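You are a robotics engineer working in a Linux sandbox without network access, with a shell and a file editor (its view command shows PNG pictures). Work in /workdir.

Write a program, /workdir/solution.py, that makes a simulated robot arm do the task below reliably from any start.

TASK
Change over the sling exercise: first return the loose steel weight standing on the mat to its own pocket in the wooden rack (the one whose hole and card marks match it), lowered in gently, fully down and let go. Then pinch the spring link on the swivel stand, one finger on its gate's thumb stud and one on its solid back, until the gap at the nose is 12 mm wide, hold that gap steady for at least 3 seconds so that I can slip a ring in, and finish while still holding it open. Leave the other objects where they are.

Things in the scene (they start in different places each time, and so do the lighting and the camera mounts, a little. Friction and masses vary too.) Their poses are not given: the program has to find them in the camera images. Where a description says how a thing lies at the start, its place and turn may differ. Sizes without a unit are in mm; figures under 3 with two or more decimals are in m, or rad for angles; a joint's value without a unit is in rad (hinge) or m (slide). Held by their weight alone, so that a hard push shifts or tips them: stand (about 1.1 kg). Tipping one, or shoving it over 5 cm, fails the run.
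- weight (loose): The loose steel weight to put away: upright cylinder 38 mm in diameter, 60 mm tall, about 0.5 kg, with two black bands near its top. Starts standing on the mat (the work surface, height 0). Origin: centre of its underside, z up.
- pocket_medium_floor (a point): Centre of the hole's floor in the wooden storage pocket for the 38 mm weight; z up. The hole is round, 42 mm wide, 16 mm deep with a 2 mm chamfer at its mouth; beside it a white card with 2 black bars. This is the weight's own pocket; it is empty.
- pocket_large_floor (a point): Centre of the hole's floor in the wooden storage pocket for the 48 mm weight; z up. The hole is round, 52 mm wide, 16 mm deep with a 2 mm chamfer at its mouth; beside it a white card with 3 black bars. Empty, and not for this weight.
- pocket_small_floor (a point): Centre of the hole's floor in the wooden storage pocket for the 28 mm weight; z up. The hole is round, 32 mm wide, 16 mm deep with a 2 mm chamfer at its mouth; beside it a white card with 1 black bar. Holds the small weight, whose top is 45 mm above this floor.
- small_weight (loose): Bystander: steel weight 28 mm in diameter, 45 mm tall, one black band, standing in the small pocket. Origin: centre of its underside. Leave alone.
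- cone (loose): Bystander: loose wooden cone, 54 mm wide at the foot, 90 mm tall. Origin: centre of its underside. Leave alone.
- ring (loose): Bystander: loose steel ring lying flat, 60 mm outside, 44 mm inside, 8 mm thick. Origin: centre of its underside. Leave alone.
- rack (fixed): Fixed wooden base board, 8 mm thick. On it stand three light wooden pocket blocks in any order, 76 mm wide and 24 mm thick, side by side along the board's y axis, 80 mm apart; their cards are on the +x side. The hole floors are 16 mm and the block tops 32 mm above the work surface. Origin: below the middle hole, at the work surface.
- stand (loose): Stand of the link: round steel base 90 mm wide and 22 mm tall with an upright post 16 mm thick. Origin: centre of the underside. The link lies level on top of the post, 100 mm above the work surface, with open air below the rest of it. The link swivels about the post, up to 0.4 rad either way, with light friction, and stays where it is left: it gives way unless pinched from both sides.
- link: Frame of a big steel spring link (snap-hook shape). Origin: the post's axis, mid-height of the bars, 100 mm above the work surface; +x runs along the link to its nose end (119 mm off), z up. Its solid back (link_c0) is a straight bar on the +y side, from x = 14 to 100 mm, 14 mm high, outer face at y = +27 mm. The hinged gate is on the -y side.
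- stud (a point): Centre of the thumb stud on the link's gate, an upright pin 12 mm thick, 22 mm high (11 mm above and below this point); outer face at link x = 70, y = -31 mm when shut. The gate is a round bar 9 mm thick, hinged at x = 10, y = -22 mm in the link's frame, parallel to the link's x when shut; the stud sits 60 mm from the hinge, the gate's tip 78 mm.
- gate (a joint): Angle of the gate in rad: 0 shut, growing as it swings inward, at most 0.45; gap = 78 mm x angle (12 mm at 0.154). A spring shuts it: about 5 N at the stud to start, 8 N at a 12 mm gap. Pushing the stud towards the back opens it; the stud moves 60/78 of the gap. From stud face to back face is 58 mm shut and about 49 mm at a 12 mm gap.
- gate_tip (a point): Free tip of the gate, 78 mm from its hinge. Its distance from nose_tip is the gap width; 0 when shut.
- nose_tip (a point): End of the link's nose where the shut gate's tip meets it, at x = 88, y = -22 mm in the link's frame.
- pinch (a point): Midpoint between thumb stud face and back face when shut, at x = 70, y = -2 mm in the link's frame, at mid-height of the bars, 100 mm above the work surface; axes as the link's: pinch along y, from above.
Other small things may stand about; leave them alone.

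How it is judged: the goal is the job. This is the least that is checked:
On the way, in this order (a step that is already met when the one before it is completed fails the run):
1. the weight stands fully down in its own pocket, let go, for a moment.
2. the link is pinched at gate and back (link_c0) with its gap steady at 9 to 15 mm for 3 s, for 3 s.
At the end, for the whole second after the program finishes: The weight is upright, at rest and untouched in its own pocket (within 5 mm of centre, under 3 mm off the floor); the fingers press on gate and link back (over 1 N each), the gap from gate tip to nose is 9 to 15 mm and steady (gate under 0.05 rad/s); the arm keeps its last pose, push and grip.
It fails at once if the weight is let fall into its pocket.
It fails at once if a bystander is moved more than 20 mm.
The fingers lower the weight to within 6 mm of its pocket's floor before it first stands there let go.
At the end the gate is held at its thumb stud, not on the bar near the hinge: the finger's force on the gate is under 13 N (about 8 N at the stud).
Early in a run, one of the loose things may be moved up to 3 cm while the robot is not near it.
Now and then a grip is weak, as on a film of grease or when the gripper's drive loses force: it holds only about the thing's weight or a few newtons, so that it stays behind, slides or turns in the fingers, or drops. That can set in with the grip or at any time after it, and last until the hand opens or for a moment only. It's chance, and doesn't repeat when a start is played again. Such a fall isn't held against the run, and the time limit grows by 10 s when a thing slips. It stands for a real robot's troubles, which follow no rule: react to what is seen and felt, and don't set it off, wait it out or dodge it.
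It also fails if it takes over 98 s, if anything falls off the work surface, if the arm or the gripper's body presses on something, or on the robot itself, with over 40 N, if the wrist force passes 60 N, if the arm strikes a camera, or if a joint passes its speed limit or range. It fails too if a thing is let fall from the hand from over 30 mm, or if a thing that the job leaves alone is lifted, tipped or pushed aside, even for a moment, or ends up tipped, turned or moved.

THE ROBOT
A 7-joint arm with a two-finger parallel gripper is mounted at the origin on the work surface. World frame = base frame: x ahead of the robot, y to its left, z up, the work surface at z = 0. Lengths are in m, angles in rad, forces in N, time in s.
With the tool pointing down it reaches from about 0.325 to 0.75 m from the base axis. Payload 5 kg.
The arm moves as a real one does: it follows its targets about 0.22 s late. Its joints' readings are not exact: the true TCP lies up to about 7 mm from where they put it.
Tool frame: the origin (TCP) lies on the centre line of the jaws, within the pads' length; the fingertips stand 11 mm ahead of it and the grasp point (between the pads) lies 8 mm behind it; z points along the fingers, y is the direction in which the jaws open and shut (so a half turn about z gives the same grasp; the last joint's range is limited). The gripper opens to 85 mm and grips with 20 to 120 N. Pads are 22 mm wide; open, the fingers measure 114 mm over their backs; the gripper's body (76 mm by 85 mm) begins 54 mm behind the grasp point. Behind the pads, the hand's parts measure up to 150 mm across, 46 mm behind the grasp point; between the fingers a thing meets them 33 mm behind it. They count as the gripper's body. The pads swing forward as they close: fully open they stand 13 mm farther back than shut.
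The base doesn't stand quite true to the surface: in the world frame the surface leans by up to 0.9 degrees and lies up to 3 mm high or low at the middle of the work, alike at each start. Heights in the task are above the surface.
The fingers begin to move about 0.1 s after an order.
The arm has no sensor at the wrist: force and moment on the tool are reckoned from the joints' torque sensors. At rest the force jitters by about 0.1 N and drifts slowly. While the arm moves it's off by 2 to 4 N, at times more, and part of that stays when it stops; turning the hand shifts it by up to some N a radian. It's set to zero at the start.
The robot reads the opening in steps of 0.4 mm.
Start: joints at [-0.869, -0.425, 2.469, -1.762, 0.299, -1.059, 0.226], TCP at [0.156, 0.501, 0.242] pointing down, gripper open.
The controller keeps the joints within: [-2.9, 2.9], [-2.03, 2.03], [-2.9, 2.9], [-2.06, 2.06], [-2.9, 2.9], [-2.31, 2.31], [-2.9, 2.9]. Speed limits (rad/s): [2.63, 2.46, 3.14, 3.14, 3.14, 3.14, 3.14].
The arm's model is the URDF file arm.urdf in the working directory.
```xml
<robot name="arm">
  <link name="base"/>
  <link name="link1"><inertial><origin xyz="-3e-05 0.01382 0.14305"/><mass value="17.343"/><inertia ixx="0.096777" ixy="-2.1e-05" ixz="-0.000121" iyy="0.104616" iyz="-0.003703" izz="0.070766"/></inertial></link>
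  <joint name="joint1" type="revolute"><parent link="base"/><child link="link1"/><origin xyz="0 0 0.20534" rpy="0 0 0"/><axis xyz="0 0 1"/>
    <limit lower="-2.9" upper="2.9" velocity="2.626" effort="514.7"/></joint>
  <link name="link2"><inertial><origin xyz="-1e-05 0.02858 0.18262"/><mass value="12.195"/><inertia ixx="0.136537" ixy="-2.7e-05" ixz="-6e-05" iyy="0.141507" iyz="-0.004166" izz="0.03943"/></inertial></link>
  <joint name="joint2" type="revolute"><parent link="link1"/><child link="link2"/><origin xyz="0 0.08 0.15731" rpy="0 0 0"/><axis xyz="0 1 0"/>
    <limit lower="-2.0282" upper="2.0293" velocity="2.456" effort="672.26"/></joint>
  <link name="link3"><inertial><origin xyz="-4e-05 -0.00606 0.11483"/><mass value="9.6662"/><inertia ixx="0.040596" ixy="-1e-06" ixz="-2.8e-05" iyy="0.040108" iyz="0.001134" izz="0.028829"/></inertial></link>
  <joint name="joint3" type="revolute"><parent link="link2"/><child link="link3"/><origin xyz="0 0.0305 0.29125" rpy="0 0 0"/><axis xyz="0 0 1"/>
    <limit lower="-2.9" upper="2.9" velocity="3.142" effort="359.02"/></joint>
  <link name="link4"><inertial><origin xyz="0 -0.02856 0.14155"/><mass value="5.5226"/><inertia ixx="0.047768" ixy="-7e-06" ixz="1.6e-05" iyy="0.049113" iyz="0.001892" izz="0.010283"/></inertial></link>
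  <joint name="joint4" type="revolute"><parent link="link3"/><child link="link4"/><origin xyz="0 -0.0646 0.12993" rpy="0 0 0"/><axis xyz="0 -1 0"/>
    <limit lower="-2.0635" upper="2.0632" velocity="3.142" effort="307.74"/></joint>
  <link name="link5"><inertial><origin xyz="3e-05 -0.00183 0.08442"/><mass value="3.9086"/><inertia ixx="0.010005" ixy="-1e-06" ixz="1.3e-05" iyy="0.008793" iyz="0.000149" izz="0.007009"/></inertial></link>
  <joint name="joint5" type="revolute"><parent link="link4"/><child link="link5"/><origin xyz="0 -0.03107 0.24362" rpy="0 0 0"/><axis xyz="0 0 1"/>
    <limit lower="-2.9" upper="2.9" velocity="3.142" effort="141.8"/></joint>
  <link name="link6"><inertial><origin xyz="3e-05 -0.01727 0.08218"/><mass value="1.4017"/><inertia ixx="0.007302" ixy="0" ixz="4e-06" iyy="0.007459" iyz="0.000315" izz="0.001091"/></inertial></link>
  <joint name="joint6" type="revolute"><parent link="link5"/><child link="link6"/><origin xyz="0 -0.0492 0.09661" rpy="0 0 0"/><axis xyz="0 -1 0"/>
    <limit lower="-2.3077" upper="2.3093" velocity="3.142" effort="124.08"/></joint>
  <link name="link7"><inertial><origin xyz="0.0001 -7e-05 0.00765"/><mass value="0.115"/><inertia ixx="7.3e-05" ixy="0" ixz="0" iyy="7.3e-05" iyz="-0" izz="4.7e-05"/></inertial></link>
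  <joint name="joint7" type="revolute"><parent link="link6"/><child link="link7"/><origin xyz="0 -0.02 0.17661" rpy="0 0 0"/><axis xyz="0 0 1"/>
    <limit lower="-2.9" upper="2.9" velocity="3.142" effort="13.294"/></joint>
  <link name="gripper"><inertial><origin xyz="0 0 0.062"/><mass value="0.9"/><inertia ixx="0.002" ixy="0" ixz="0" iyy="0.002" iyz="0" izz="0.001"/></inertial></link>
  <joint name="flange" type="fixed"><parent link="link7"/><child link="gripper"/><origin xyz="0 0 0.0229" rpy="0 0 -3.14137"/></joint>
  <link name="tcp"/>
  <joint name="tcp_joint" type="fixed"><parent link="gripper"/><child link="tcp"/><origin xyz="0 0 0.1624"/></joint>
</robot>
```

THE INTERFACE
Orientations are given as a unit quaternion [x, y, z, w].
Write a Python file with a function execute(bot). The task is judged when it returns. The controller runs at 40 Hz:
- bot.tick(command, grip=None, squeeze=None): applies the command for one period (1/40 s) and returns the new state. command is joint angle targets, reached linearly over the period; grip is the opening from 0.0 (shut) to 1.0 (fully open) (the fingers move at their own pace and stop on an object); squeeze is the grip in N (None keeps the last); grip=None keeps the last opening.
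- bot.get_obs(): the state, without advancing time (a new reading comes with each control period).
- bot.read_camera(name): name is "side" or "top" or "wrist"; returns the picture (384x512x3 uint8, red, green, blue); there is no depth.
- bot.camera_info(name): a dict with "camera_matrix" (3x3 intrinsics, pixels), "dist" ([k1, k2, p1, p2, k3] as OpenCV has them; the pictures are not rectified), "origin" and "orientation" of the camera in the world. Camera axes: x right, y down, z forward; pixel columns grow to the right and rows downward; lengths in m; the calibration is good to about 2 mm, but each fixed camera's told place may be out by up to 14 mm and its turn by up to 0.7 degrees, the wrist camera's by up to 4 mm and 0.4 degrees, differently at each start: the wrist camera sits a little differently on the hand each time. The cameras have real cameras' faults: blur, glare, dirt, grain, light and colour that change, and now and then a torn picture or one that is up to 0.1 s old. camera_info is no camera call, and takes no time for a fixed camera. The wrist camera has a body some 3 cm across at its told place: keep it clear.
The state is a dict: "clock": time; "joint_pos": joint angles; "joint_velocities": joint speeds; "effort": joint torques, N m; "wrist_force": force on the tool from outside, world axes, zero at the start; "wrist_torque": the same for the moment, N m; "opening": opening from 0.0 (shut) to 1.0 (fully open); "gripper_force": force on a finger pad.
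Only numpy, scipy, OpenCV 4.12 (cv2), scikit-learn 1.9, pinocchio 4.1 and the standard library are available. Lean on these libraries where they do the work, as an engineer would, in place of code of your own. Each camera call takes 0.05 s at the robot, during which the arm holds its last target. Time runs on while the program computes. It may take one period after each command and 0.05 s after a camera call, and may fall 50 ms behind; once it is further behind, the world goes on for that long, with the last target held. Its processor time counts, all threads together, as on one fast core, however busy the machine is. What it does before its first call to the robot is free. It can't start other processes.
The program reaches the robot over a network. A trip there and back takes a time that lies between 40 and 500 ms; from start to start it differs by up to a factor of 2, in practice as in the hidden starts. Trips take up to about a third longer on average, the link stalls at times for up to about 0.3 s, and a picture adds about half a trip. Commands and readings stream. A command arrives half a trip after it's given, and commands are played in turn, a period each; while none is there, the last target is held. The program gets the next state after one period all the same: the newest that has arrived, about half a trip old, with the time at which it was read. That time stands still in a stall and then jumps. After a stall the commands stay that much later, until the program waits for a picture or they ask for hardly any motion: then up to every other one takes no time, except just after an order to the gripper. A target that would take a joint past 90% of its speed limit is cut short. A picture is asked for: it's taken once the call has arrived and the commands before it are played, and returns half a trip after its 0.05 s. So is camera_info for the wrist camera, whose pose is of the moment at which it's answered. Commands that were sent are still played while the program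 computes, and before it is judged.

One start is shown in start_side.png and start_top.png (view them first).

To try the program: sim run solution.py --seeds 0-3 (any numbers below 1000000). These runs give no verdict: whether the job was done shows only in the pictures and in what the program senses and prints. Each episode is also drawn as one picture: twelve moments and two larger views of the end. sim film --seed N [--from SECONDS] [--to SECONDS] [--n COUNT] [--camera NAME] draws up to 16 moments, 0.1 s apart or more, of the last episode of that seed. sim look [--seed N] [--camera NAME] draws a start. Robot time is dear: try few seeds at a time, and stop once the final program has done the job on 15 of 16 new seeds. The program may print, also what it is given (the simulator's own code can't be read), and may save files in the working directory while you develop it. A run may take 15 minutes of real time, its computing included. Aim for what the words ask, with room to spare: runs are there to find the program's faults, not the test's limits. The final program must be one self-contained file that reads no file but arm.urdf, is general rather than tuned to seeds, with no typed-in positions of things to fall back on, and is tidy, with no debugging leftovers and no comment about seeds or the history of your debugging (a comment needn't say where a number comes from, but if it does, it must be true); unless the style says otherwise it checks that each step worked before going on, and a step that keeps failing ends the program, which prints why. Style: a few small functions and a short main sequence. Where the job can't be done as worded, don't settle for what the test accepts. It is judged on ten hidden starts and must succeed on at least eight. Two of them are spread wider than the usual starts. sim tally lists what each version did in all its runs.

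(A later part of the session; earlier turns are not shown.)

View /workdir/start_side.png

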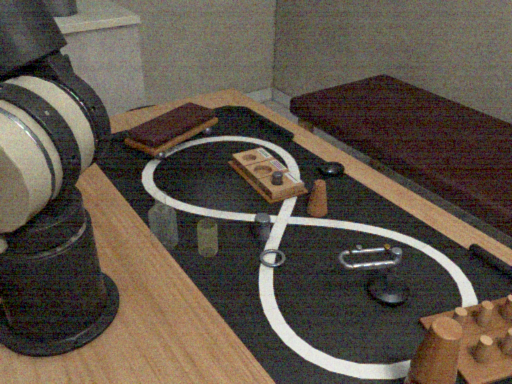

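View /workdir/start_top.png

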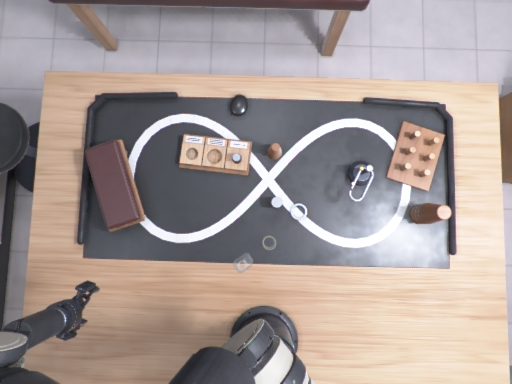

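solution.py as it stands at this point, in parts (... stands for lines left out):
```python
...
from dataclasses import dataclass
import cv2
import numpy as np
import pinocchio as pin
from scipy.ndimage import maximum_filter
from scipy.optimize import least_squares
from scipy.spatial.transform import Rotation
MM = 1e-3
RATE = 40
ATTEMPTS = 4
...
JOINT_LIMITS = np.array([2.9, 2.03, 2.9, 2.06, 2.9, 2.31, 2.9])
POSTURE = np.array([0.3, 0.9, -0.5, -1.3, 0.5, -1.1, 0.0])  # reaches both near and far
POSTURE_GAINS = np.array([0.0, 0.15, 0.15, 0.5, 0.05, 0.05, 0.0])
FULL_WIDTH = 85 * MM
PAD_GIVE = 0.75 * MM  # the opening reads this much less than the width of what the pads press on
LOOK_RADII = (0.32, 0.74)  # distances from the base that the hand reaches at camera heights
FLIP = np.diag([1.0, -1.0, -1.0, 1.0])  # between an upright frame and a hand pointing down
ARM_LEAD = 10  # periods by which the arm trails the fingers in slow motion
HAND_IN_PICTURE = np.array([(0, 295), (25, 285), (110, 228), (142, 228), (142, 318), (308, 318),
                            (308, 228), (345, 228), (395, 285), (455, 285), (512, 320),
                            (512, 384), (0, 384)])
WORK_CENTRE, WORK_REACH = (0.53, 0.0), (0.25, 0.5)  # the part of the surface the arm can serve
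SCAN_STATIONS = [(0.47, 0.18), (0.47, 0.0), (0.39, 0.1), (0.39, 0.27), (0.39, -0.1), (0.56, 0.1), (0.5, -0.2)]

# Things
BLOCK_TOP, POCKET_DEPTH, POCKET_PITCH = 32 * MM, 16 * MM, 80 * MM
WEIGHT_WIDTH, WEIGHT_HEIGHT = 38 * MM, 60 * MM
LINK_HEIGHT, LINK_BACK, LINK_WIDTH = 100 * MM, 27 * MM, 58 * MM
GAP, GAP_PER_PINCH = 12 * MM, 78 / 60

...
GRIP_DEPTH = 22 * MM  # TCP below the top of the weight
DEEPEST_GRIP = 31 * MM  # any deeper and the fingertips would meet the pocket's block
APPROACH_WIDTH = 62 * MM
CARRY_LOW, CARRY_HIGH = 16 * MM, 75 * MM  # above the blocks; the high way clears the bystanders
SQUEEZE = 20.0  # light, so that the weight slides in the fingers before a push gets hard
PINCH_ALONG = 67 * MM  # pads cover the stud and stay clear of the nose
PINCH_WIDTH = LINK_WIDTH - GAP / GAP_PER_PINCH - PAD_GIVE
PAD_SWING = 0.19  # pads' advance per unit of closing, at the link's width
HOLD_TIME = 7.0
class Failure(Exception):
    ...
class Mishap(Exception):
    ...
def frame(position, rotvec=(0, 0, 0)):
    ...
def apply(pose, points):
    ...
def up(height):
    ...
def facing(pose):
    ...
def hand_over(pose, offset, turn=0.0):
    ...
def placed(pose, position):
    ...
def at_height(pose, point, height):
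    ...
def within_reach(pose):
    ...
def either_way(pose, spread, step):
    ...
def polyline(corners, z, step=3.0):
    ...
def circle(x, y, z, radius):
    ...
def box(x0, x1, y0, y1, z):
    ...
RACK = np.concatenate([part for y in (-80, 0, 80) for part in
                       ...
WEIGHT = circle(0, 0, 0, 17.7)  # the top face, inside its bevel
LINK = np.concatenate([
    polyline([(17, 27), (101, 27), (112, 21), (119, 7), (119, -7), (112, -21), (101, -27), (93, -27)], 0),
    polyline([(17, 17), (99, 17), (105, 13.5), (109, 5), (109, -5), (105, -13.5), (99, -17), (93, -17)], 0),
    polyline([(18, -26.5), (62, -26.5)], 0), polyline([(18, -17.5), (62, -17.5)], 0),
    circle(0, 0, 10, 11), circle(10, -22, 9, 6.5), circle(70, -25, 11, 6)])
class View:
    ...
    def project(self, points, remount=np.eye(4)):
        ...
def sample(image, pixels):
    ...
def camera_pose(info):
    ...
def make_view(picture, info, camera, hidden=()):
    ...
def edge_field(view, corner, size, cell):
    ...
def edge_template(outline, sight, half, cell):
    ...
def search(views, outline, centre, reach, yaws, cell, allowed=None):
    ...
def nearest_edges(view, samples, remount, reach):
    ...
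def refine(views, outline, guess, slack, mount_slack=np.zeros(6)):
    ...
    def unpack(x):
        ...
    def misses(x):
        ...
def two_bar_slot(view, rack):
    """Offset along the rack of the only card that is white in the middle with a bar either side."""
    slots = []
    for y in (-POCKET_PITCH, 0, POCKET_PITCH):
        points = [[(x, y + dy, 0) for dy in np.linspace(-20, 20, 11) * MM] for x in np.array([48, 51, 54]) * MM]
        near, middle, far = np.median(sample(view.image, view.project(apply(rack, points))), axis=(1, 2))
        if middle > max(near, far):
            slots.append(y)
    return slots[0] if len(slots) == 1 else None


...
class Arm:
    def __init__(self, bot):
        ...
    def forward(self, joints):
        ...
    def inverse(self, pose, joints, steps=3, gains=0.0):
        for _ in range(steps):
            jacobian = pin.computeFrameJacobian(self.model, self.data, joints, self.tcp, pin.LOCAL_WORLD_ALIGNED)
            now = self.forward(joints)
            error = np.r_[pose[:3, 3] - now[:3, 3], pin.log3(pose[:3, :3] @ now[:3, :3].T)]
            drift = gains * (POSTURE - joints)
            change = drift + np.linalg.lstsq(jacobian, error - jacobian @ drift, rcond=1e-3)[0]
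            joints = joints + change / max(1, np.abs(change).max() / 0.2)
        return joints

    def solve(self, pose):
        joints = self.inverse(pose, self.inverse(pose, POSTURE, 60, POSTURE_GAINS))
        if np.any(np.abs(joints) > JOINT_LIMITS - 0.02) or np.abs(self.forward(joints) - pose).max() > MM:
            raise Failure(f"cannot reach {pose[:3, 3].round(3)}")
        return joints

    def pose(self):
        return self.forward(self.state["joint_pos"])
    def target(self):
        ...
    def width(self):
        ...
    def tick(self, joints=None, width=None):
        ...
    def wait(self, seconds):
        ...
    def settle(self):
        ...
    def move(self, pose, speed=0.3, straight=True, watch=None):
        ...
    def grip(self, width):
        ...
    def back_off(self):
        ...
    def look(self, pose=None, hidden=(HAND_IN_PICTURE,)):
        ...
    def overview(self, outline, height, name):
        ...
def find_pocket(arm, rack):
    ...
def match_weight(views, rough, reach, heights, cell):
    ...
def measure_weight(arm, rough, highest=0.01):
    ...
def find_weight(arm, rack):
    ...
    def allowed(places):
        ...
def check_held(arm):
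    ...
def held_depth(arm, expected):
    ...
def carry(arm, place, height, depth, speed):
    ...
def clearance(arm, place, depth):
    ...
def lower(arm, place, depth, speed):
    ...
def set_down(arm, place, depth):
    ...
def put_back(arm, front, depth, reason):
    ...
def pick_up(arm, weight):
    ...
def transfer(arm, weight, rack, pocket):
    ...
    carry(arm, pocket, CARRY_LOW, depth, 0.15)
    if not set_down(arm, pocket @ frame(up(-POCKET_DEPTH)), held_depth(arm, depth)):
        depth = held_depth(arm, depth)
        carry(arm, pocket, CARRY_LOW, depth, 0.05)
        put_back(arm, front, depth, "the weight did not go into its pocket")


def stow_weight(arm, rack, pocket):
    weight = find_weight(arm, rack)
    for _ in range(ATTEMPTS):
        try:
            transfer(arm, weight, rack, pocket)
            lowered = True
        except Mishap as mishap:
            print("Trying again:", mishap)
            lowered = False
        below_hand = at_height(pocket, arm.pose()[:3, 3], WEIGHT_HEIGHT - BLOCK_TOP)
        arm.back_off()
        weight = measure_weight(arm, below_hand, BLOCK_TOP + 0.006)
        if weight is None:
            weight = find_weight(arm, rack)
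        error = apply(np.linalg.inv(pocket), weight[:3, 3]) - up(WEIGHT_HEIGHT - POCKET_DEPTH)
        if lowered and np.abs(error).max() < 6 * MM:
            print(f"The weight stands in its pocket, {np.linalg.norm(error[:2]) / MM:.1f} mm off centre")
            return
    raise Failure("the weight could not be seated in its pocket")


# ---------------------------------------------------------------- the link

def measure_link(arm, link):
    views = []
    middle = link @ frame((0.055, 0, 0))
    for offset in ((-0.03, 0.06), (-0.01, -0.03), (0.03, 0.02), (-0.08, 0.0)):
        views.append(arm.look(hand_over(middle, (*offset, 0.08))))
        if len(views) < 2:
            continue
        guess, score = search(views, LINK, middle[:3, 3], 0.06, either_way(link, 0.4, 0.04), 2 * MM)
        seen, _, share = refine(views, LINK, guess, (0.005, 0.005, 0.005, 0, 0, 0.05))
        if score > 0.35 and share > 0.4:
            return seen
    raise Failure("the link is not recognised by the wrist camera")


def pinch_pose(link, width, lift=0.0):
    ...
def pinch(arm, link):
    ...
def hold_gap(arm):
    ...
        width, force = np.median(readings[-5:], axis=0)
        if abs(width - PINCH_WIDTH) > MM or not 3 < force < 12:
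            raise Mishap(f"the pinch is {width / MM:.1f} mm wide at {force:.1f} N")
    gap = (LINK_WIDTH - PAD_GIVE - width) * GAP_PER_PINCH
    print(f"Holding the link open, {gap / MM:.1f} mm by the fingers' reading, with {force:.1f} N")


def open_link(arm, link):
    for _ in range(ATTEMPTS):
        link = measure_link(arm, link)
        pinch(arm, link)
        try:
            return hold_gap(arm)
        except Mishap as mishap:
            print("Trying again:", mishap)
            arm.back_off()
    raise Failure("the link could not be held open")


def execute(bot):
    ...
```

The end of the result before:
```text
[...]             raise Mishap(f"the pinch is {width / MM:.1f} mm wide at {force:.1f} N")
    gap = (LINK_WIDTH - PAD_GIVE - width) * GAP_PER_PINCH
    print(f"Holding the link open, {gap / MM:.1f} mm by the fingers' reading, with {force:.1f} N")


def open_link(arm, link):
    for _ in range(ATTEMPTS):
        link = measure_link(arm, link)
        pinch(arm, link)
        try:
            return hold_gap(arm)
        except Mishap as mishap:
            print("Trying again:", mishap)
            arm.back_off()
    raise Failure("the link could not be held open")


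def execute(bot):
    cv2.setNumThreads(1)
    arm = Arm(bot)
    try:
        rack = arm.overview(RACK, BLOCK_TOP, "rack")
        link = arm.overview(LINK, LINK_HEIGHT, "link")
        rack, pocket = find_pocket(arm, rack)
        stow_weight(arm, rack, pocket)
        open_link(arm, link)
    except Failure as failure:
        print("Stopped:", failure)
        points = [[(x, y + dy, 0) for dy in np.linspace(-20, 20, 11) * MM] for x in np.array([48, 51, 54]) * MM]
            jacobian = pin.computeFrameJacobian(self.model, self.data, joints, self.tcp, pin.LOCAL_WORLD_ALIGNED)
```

```bash
cd /workdir; python3 - <<'E'
s=open('solution.py').read()
s=s.replace('''        points = [[(x, y + dy, 0) for dy in np.linspace(-20, 20, 11) * MM] for x in np.array([48, 51, 54]) * MM]
''','''        points = [[(x * MM, y + dy * MM, 0) for dy in range(-20, 21, 4)] for x in (48, 51, 54)]
''')
s=s.replace('''            jacobian = pin.computeFrameJacobian(self.model, self.data, joints, self.tcp, pin.LOCAL_WORLD_ALIGNED)
''','''            jacobian = pin.computeFrameJacobian(self.model, self.data, joints, self.tcp,
                                                pin.LOCAL_WORLD_ALIGNED)
''')
s=s.replace('''WORK_CENTRE, WORK_REACH = (0.53, 0.0), (0.25, 0.5)  # the part of the surface the arm can serve
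SCAN_STATIONS = [(0.47, 0.18), (0.47, 0.0), (0.39, 0.1), (0.39, 0.27), (0.39, -0.1), (0.56, 0.1), (0.5, -0.2)]
''','''
# The area that is searched, and the places from which the wrist camera scans it
WORK_CENTRE, WORK_REACH = (0.53, 0.0), (0.25, 0.5)
SCAN_STATIONS = [(0.47, 0.18), (0.47, 0.0), (0.39, 0.1), (0.39, 0.27), (0.39, -0.1), (0.56, 0.1), (0.5, -0.2)]
''')
s=s.replace("def stow_weight(arm, rack, pocket):\n",'def stow_weight(arm, rack, pocket):\n    """Transfer the weight until it has been lowered in and is seen standing in its pocket."""\n')
s=s.replace("def measure_link(arm, link):\n",'def measure_link(arm, link):\n    """Pose of the link from close views around its rough pose."""\n')
s=s.replace("def open_link(arm, link):\n",'def open_link(arm, link):\n    """Pinch the link until the gap holds; ends still holding it."""\n')
s=s.replace("    def solve(self, pose):\n",'    def solve(self, pose):\n        """Joints for the pose, as near to the preferred posture as it allows."""\n')
open('solution.py','w').write(s)
E
sim run solution.py --seeds 200-207 | tee dev/f1.log
```

```text
seed 200: ran (68.43 s, 1.89 s of it while the program computed)
  peaks (forces smoothed over 0.04 s; joint_speed as a share of its limit): {'wrist_N': 15.51, 'joint_speed': 0.58}
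  printed:
    Trying again: the weight is not in the fingers
    The weight stands in its pocket, 1.4 mm off centre
    Holding the link open, 12.0 mm by the fingers' reading, with 9.2 N
seed 201: ran (63.76 s, 1.67 s of it while the program computed)
  peaks (forces smoothed over 0.04 s; joint_speed as a share of its limit): {'wrist_N': 18.22, 'joint_speed': 0.56}
  printed:
    The weight stands in its pocket, 0.9 mm off centre
    Holding the link open, 12.0 mm by the fingers' reading, with 8.2 N
seed 202: ran (57.02 s, 1.62 s of it while the program computed)
  peaks (forces smoothed over 0.04 s; joint_speed as a share of its limit): {'wrist_N': 15.34, 'joint_speed': 0.59}
  printed:
    The weight stands in its pocket, 0.3 mm off centre
    Holding the link open, 12.0 mm by the fingers' reading, with 8.9 N
seed 203: ran (55.71 s, 1.56 s of it while the program computed)
  peaks (forces smoothed over 0.04 s; joint_speed as a share of its limit): {'wrist_N': 16.77, 'joint_speed': 0.56}
  printed:
    The weight stands in its pocket, 0.5 mm off centre
    Holding the link open, 12.0 mm by the fingers' reading, with 8.6 N
seed 204: ran (60.88 s, 1.55 s of it while the program computed)
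  peaks (forces smoothed over 0.04 s; joint_speed as a share of its limit): {'wrist_N': 17.34, 'joint_speed': 0.59}
  printed:
    The weight stands in its pocket, 1.6 mm off centre
    Holding the link open, 12.0 mm by the fingers' reading, with 9.2 N
seed 205: ran (58.94 s, 1.61 s of it while the program computed)
  peaks (forces smoothed over 0.04 s; joint_speed as a share of its limit): {'wrist_N': 13.24, 'joint_speed': 0.57}
  printed:
    The weight stands in its pocket, 0.4 mm off centre
    Holding the link open, 12.0 mm by the fingers' reading, with 8.3 N
seed 206: ran (60.04 s, 1.63 s of it while the program computed)
  peaks (forces smoothed over 0.04 s; joint_speed as a share of its limit): {'wrist_N': 19.33, 'joint_speed': 0.59}
  printed:
    The weight stands in its pocket, 0.7 mm off centre
    Holding the link open, 12.0 mm by the fingers' reading, with 9.1 N
seed 207: ran (59.28 s, 1.64 s of it while the program computed)
  peaks (forces smoothed over 0.04 s; joint_speed as a share of its limit): {'wrist_N': 17.93, 'joint_speed': 0.59}
  printed:
    The weight stands in its pocket, 0.9 mm off centre
    Holding the link open, 12.0 mm by the fingers' reading, with 8.2 N
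seed 200 drawn, picture: /workdir/pics/film_45_200.png
seed 201 drawn, picture: /workdir/pics/film_45_201.png
seed 202 drawn, picture: /workdir/pics/film_45_202.png
seed 203 drawn, picture: /workdir/pics/film_45_203.png
seed 204 drawn, picture: /workdir/pics/film_45_204.png
seed 205 drawn, picture: /workdir/pics/film_45_205.png
seed 206 drawn, picture: /workdir/pics/film_45_206.png
seed 207 drawn, picture: /workdir/pics/film_45_207.png
8 run
```

```bash
cd /workdir; sim run solution.py --seeds 208-215 | tee dev/f2.log | grep -v 'drawn\|printed'; sim film --seed 200 --from 21 --to 31 --n 16 --camera wrist
python3 - <<'E'
import cv2,re,numpy as np
for k,f in enumerate(['dev/f1.log','dev/f2.log']):
    I=[cv2.resize(cv2.imread(p)[675:],(1000,375)) for p in re.findall(r'picture: (\S+)',open(f).read())]
    cv2.imwrite(f'm{k}.png',np.vstack([np.hstack(I[j:j+2]) for j in range(0,8,2)]))
E
```

View /workdir/m0.png

View /workdir/m1.png

```text
seed 208: ran (60.38 s, 1.63 s of it while the program computed)
  peaks (forces smoothed over 0.04 s; joint_speed as a share of its limit): {'wrist_N': 18.7, 'joint_speed': 0.56}
    The weight stands in its pocket, 1.1 mm off centre
    Holding the link open, 12.0 mm by the fingers' reading, with 9.2 N
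seed 209: ran (59.85 s, 1.62 s of it while the program computed)
  peaks (forces smoothed over 0.04 s; joint_speed as a share of its limit): {'wrist_N': 16.1, 'joint_speed': 0.55}
    The weight stands in its pocket, 0.3 mm off centre
    Holding the link open, 12.0 mm by the fingers' reading, with 9.0 N
seed 210: ran (62.28 s, 1.59 s of it while the program computed)
  peaks (forces smoothed over 0.04 s; joint_speed as a share of its limit): {'wrist_N': 19.84, 'joint_speed': 0.6}
    The weight stands in its pocket, 0.3 mm off centre
    Holding the link open, 12.0 mm by the fingers' reading, with 9.4 N
seed 211: ran (58.27 s, 1.62 s of it while the program computed)
  peaks (forces smoothed over 0.04 s; joint_speed as a share of its limit): {'wrist_N': 18.42, 'joint_speed': 0.56}
    The weight stands in its pocket, 0.5 mm off centre
    Holding the link open, 12.0 mm by the fingers' reading, with 9.1 N
seed 212: ran (59.92 s, 1.62 s of it while the program computed)
  peaks (forces smoothed over 0.04 s; joint_speed as a share of its limit): {'wrist_N': 16.55, 'joint_speed': 0.6}
    The weight stands in its pocket, 0.8 mm off centre
    Holding the link open, 12.0 mm by the fingers' reading, with 8.9 N
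seed 213: ran (56.64 s, 1.56 s of it while the program computed)
  peaks (forces smoothed over 0.04 s; joint_speed as a share of its limit): {'wrist_N': 15.85, 'joint_speed': 0.59}
    The weight stands in its pocket, 0.3 mm off centre
    Holding the link open, 12.0 mm by the fingers' reading, with 8.3 N
seed 214: ran (59.94 s, 1.88 s of it while the program computed)
  peaks (forces smoothed over 0.04 s; joint_speed as a share of its limit): {'wrist_N': 18.21, 'joint_speed': 0.59}
    The weight stands in its pocket, 1.2 mm off centre
    Holding the link open, 12.0 mm by the fingers' reading, with 9.0 N
seed 215: ran (57.91 s, 1.52 s of it while the program computed)
  peaks (forces smoothed over 0.04 s; joint_speed as a share of its limit): {'wrist_N': 20.12, 'joint_speed': 0.59}
    The weight stands in its pocket, 1.1 mm off centre
    Holding the link open, 12.0 mm by the fingers' reading, with 9.2 N
8 run
picture: /workdir/pics/part_0_200.png
```

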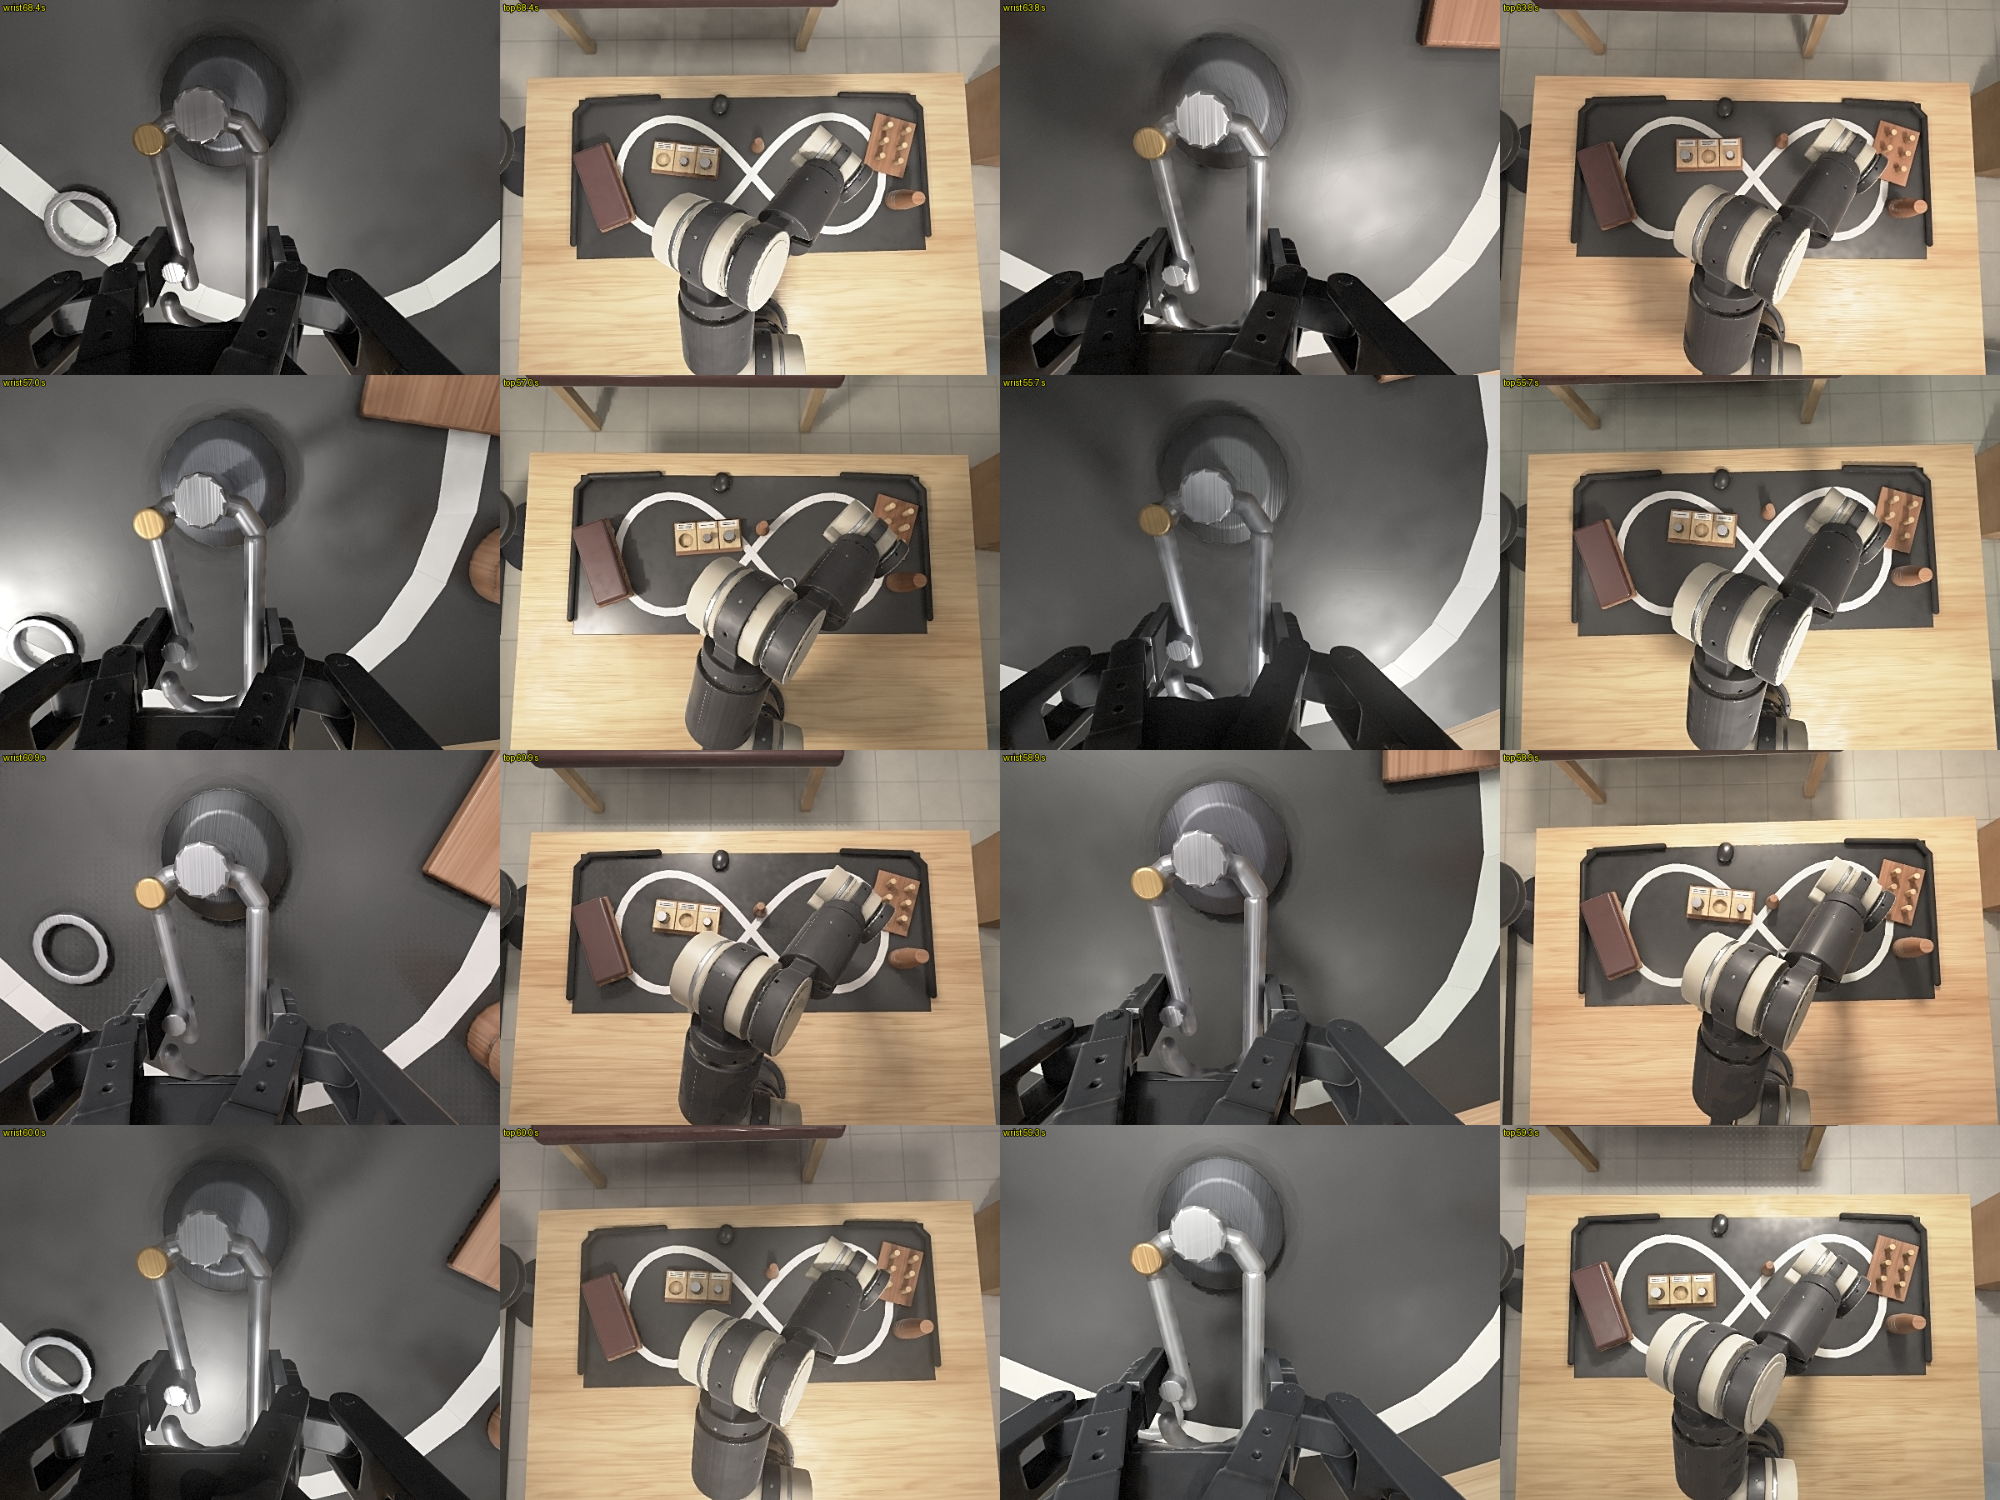

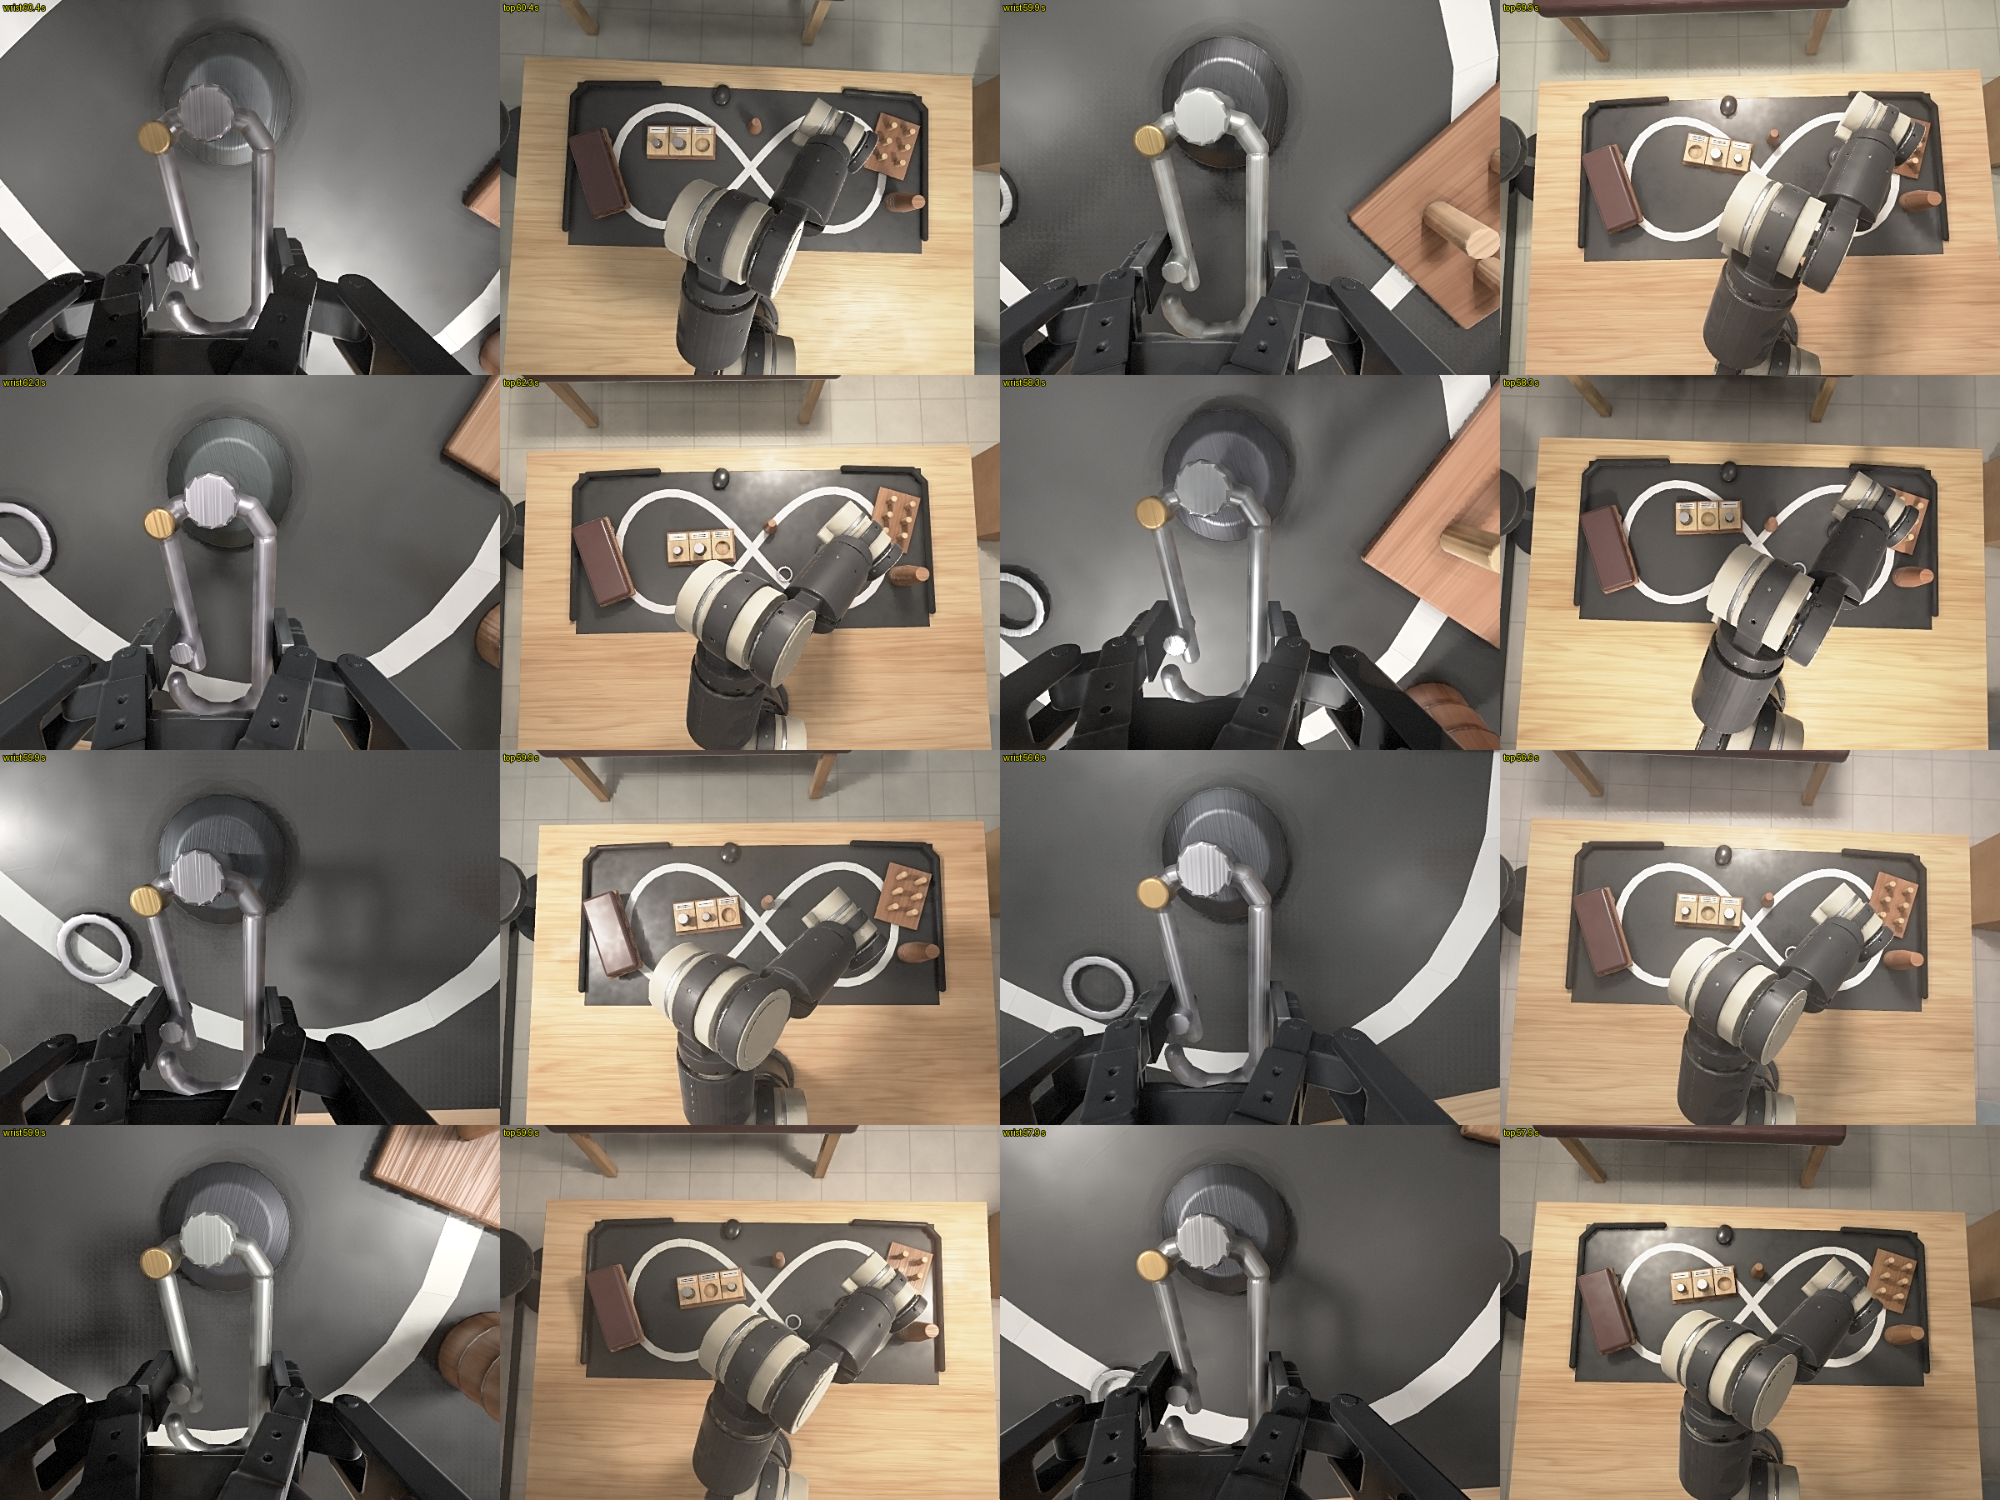

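View /workdir/pics/part_0_200.png

```bash
cd /workdir; sim tally | tail -30; grep -n 'seed\|debug' solution.py; rm -f m.png m0.png m1.png
```

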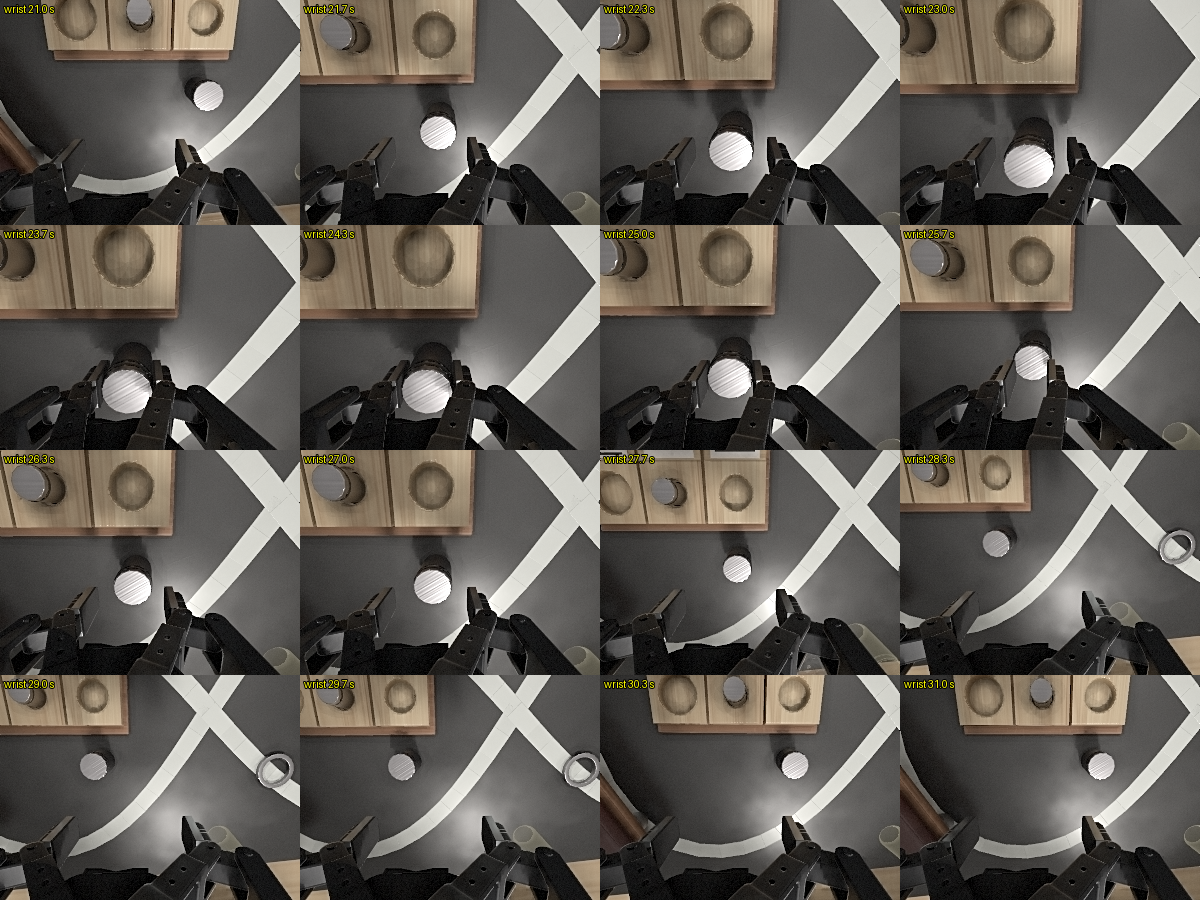

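```text
versions 1-2: 9 runs
version 3, dev/dbg.py: 2 runs, on seeds 0-1; peak wrist force 1 N, highest fall 0 mm, largest shift of a thing to be left alone 0 mm
version 4, dev/dbg.py: 2 runs, on seeds 0-1; peak wrist force 50 N, highest fall 0 mm, largest shift of a thing to be left alone 0 mm
version 5, dev/dbg.py: 4 runs, on seeds 0-3; peak wrist force 21 N, highest fall 0 mm, largest shift of a thing to be left alone 0 mm
version 6, dev/dbg.py: 8 runs, on seeds 4-11; peak wrist force 22 N, highest fall 0 mm, largest shift of a thing to be left alone 0 mm
version 7, dev/d_A.py: 1 runs, on seeds 12; peak wrist force 20 N, highest fall 30 mm, largest shift of a thing to be left alone 0 mm
version 8, dev/d_B.py: 1 runs, on seeds 13; peak wrist force 17 N, highest fall 1 mm, largest shift of a thing to be left alone 0 mm
version 9, dev/d_C.py: 1 runs, on seeds 14; peak wrist force 22 N, highest fall 24 mm, largest shift of a thing to be left alone 0 mm
version 10, dev/d_E.py: 1 runs, on seeds 15; peak wrist force 24 N, highest fall 0 mm, largest shift of a thing to be left alone 0 mm
version 11, dev/d_C.py: 1 runs, on seeds 16; peak wrist force 43 N, highest fall 14 mm, largest shift of a thing to be left alone 0 mm
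version 12, dev/d_E.py: 1 runs, on seeds 17; peak wrist force 55 N, highest fall 0 mm, largest shift of a thing to be left alone 0 mm
version 13, dev/dbg.py: 6 runs, on seeds 18-23; peak wrist force 20 N, highest fall 0 mm, largest shift of a thing to be left alone 0 mm
version 14, solution.py as it stands: 16 runs, on seeds 200-215; peak wrist force 20 N, highest fall 0 mm, largest shift of a thing to be left alone 0 mm
```

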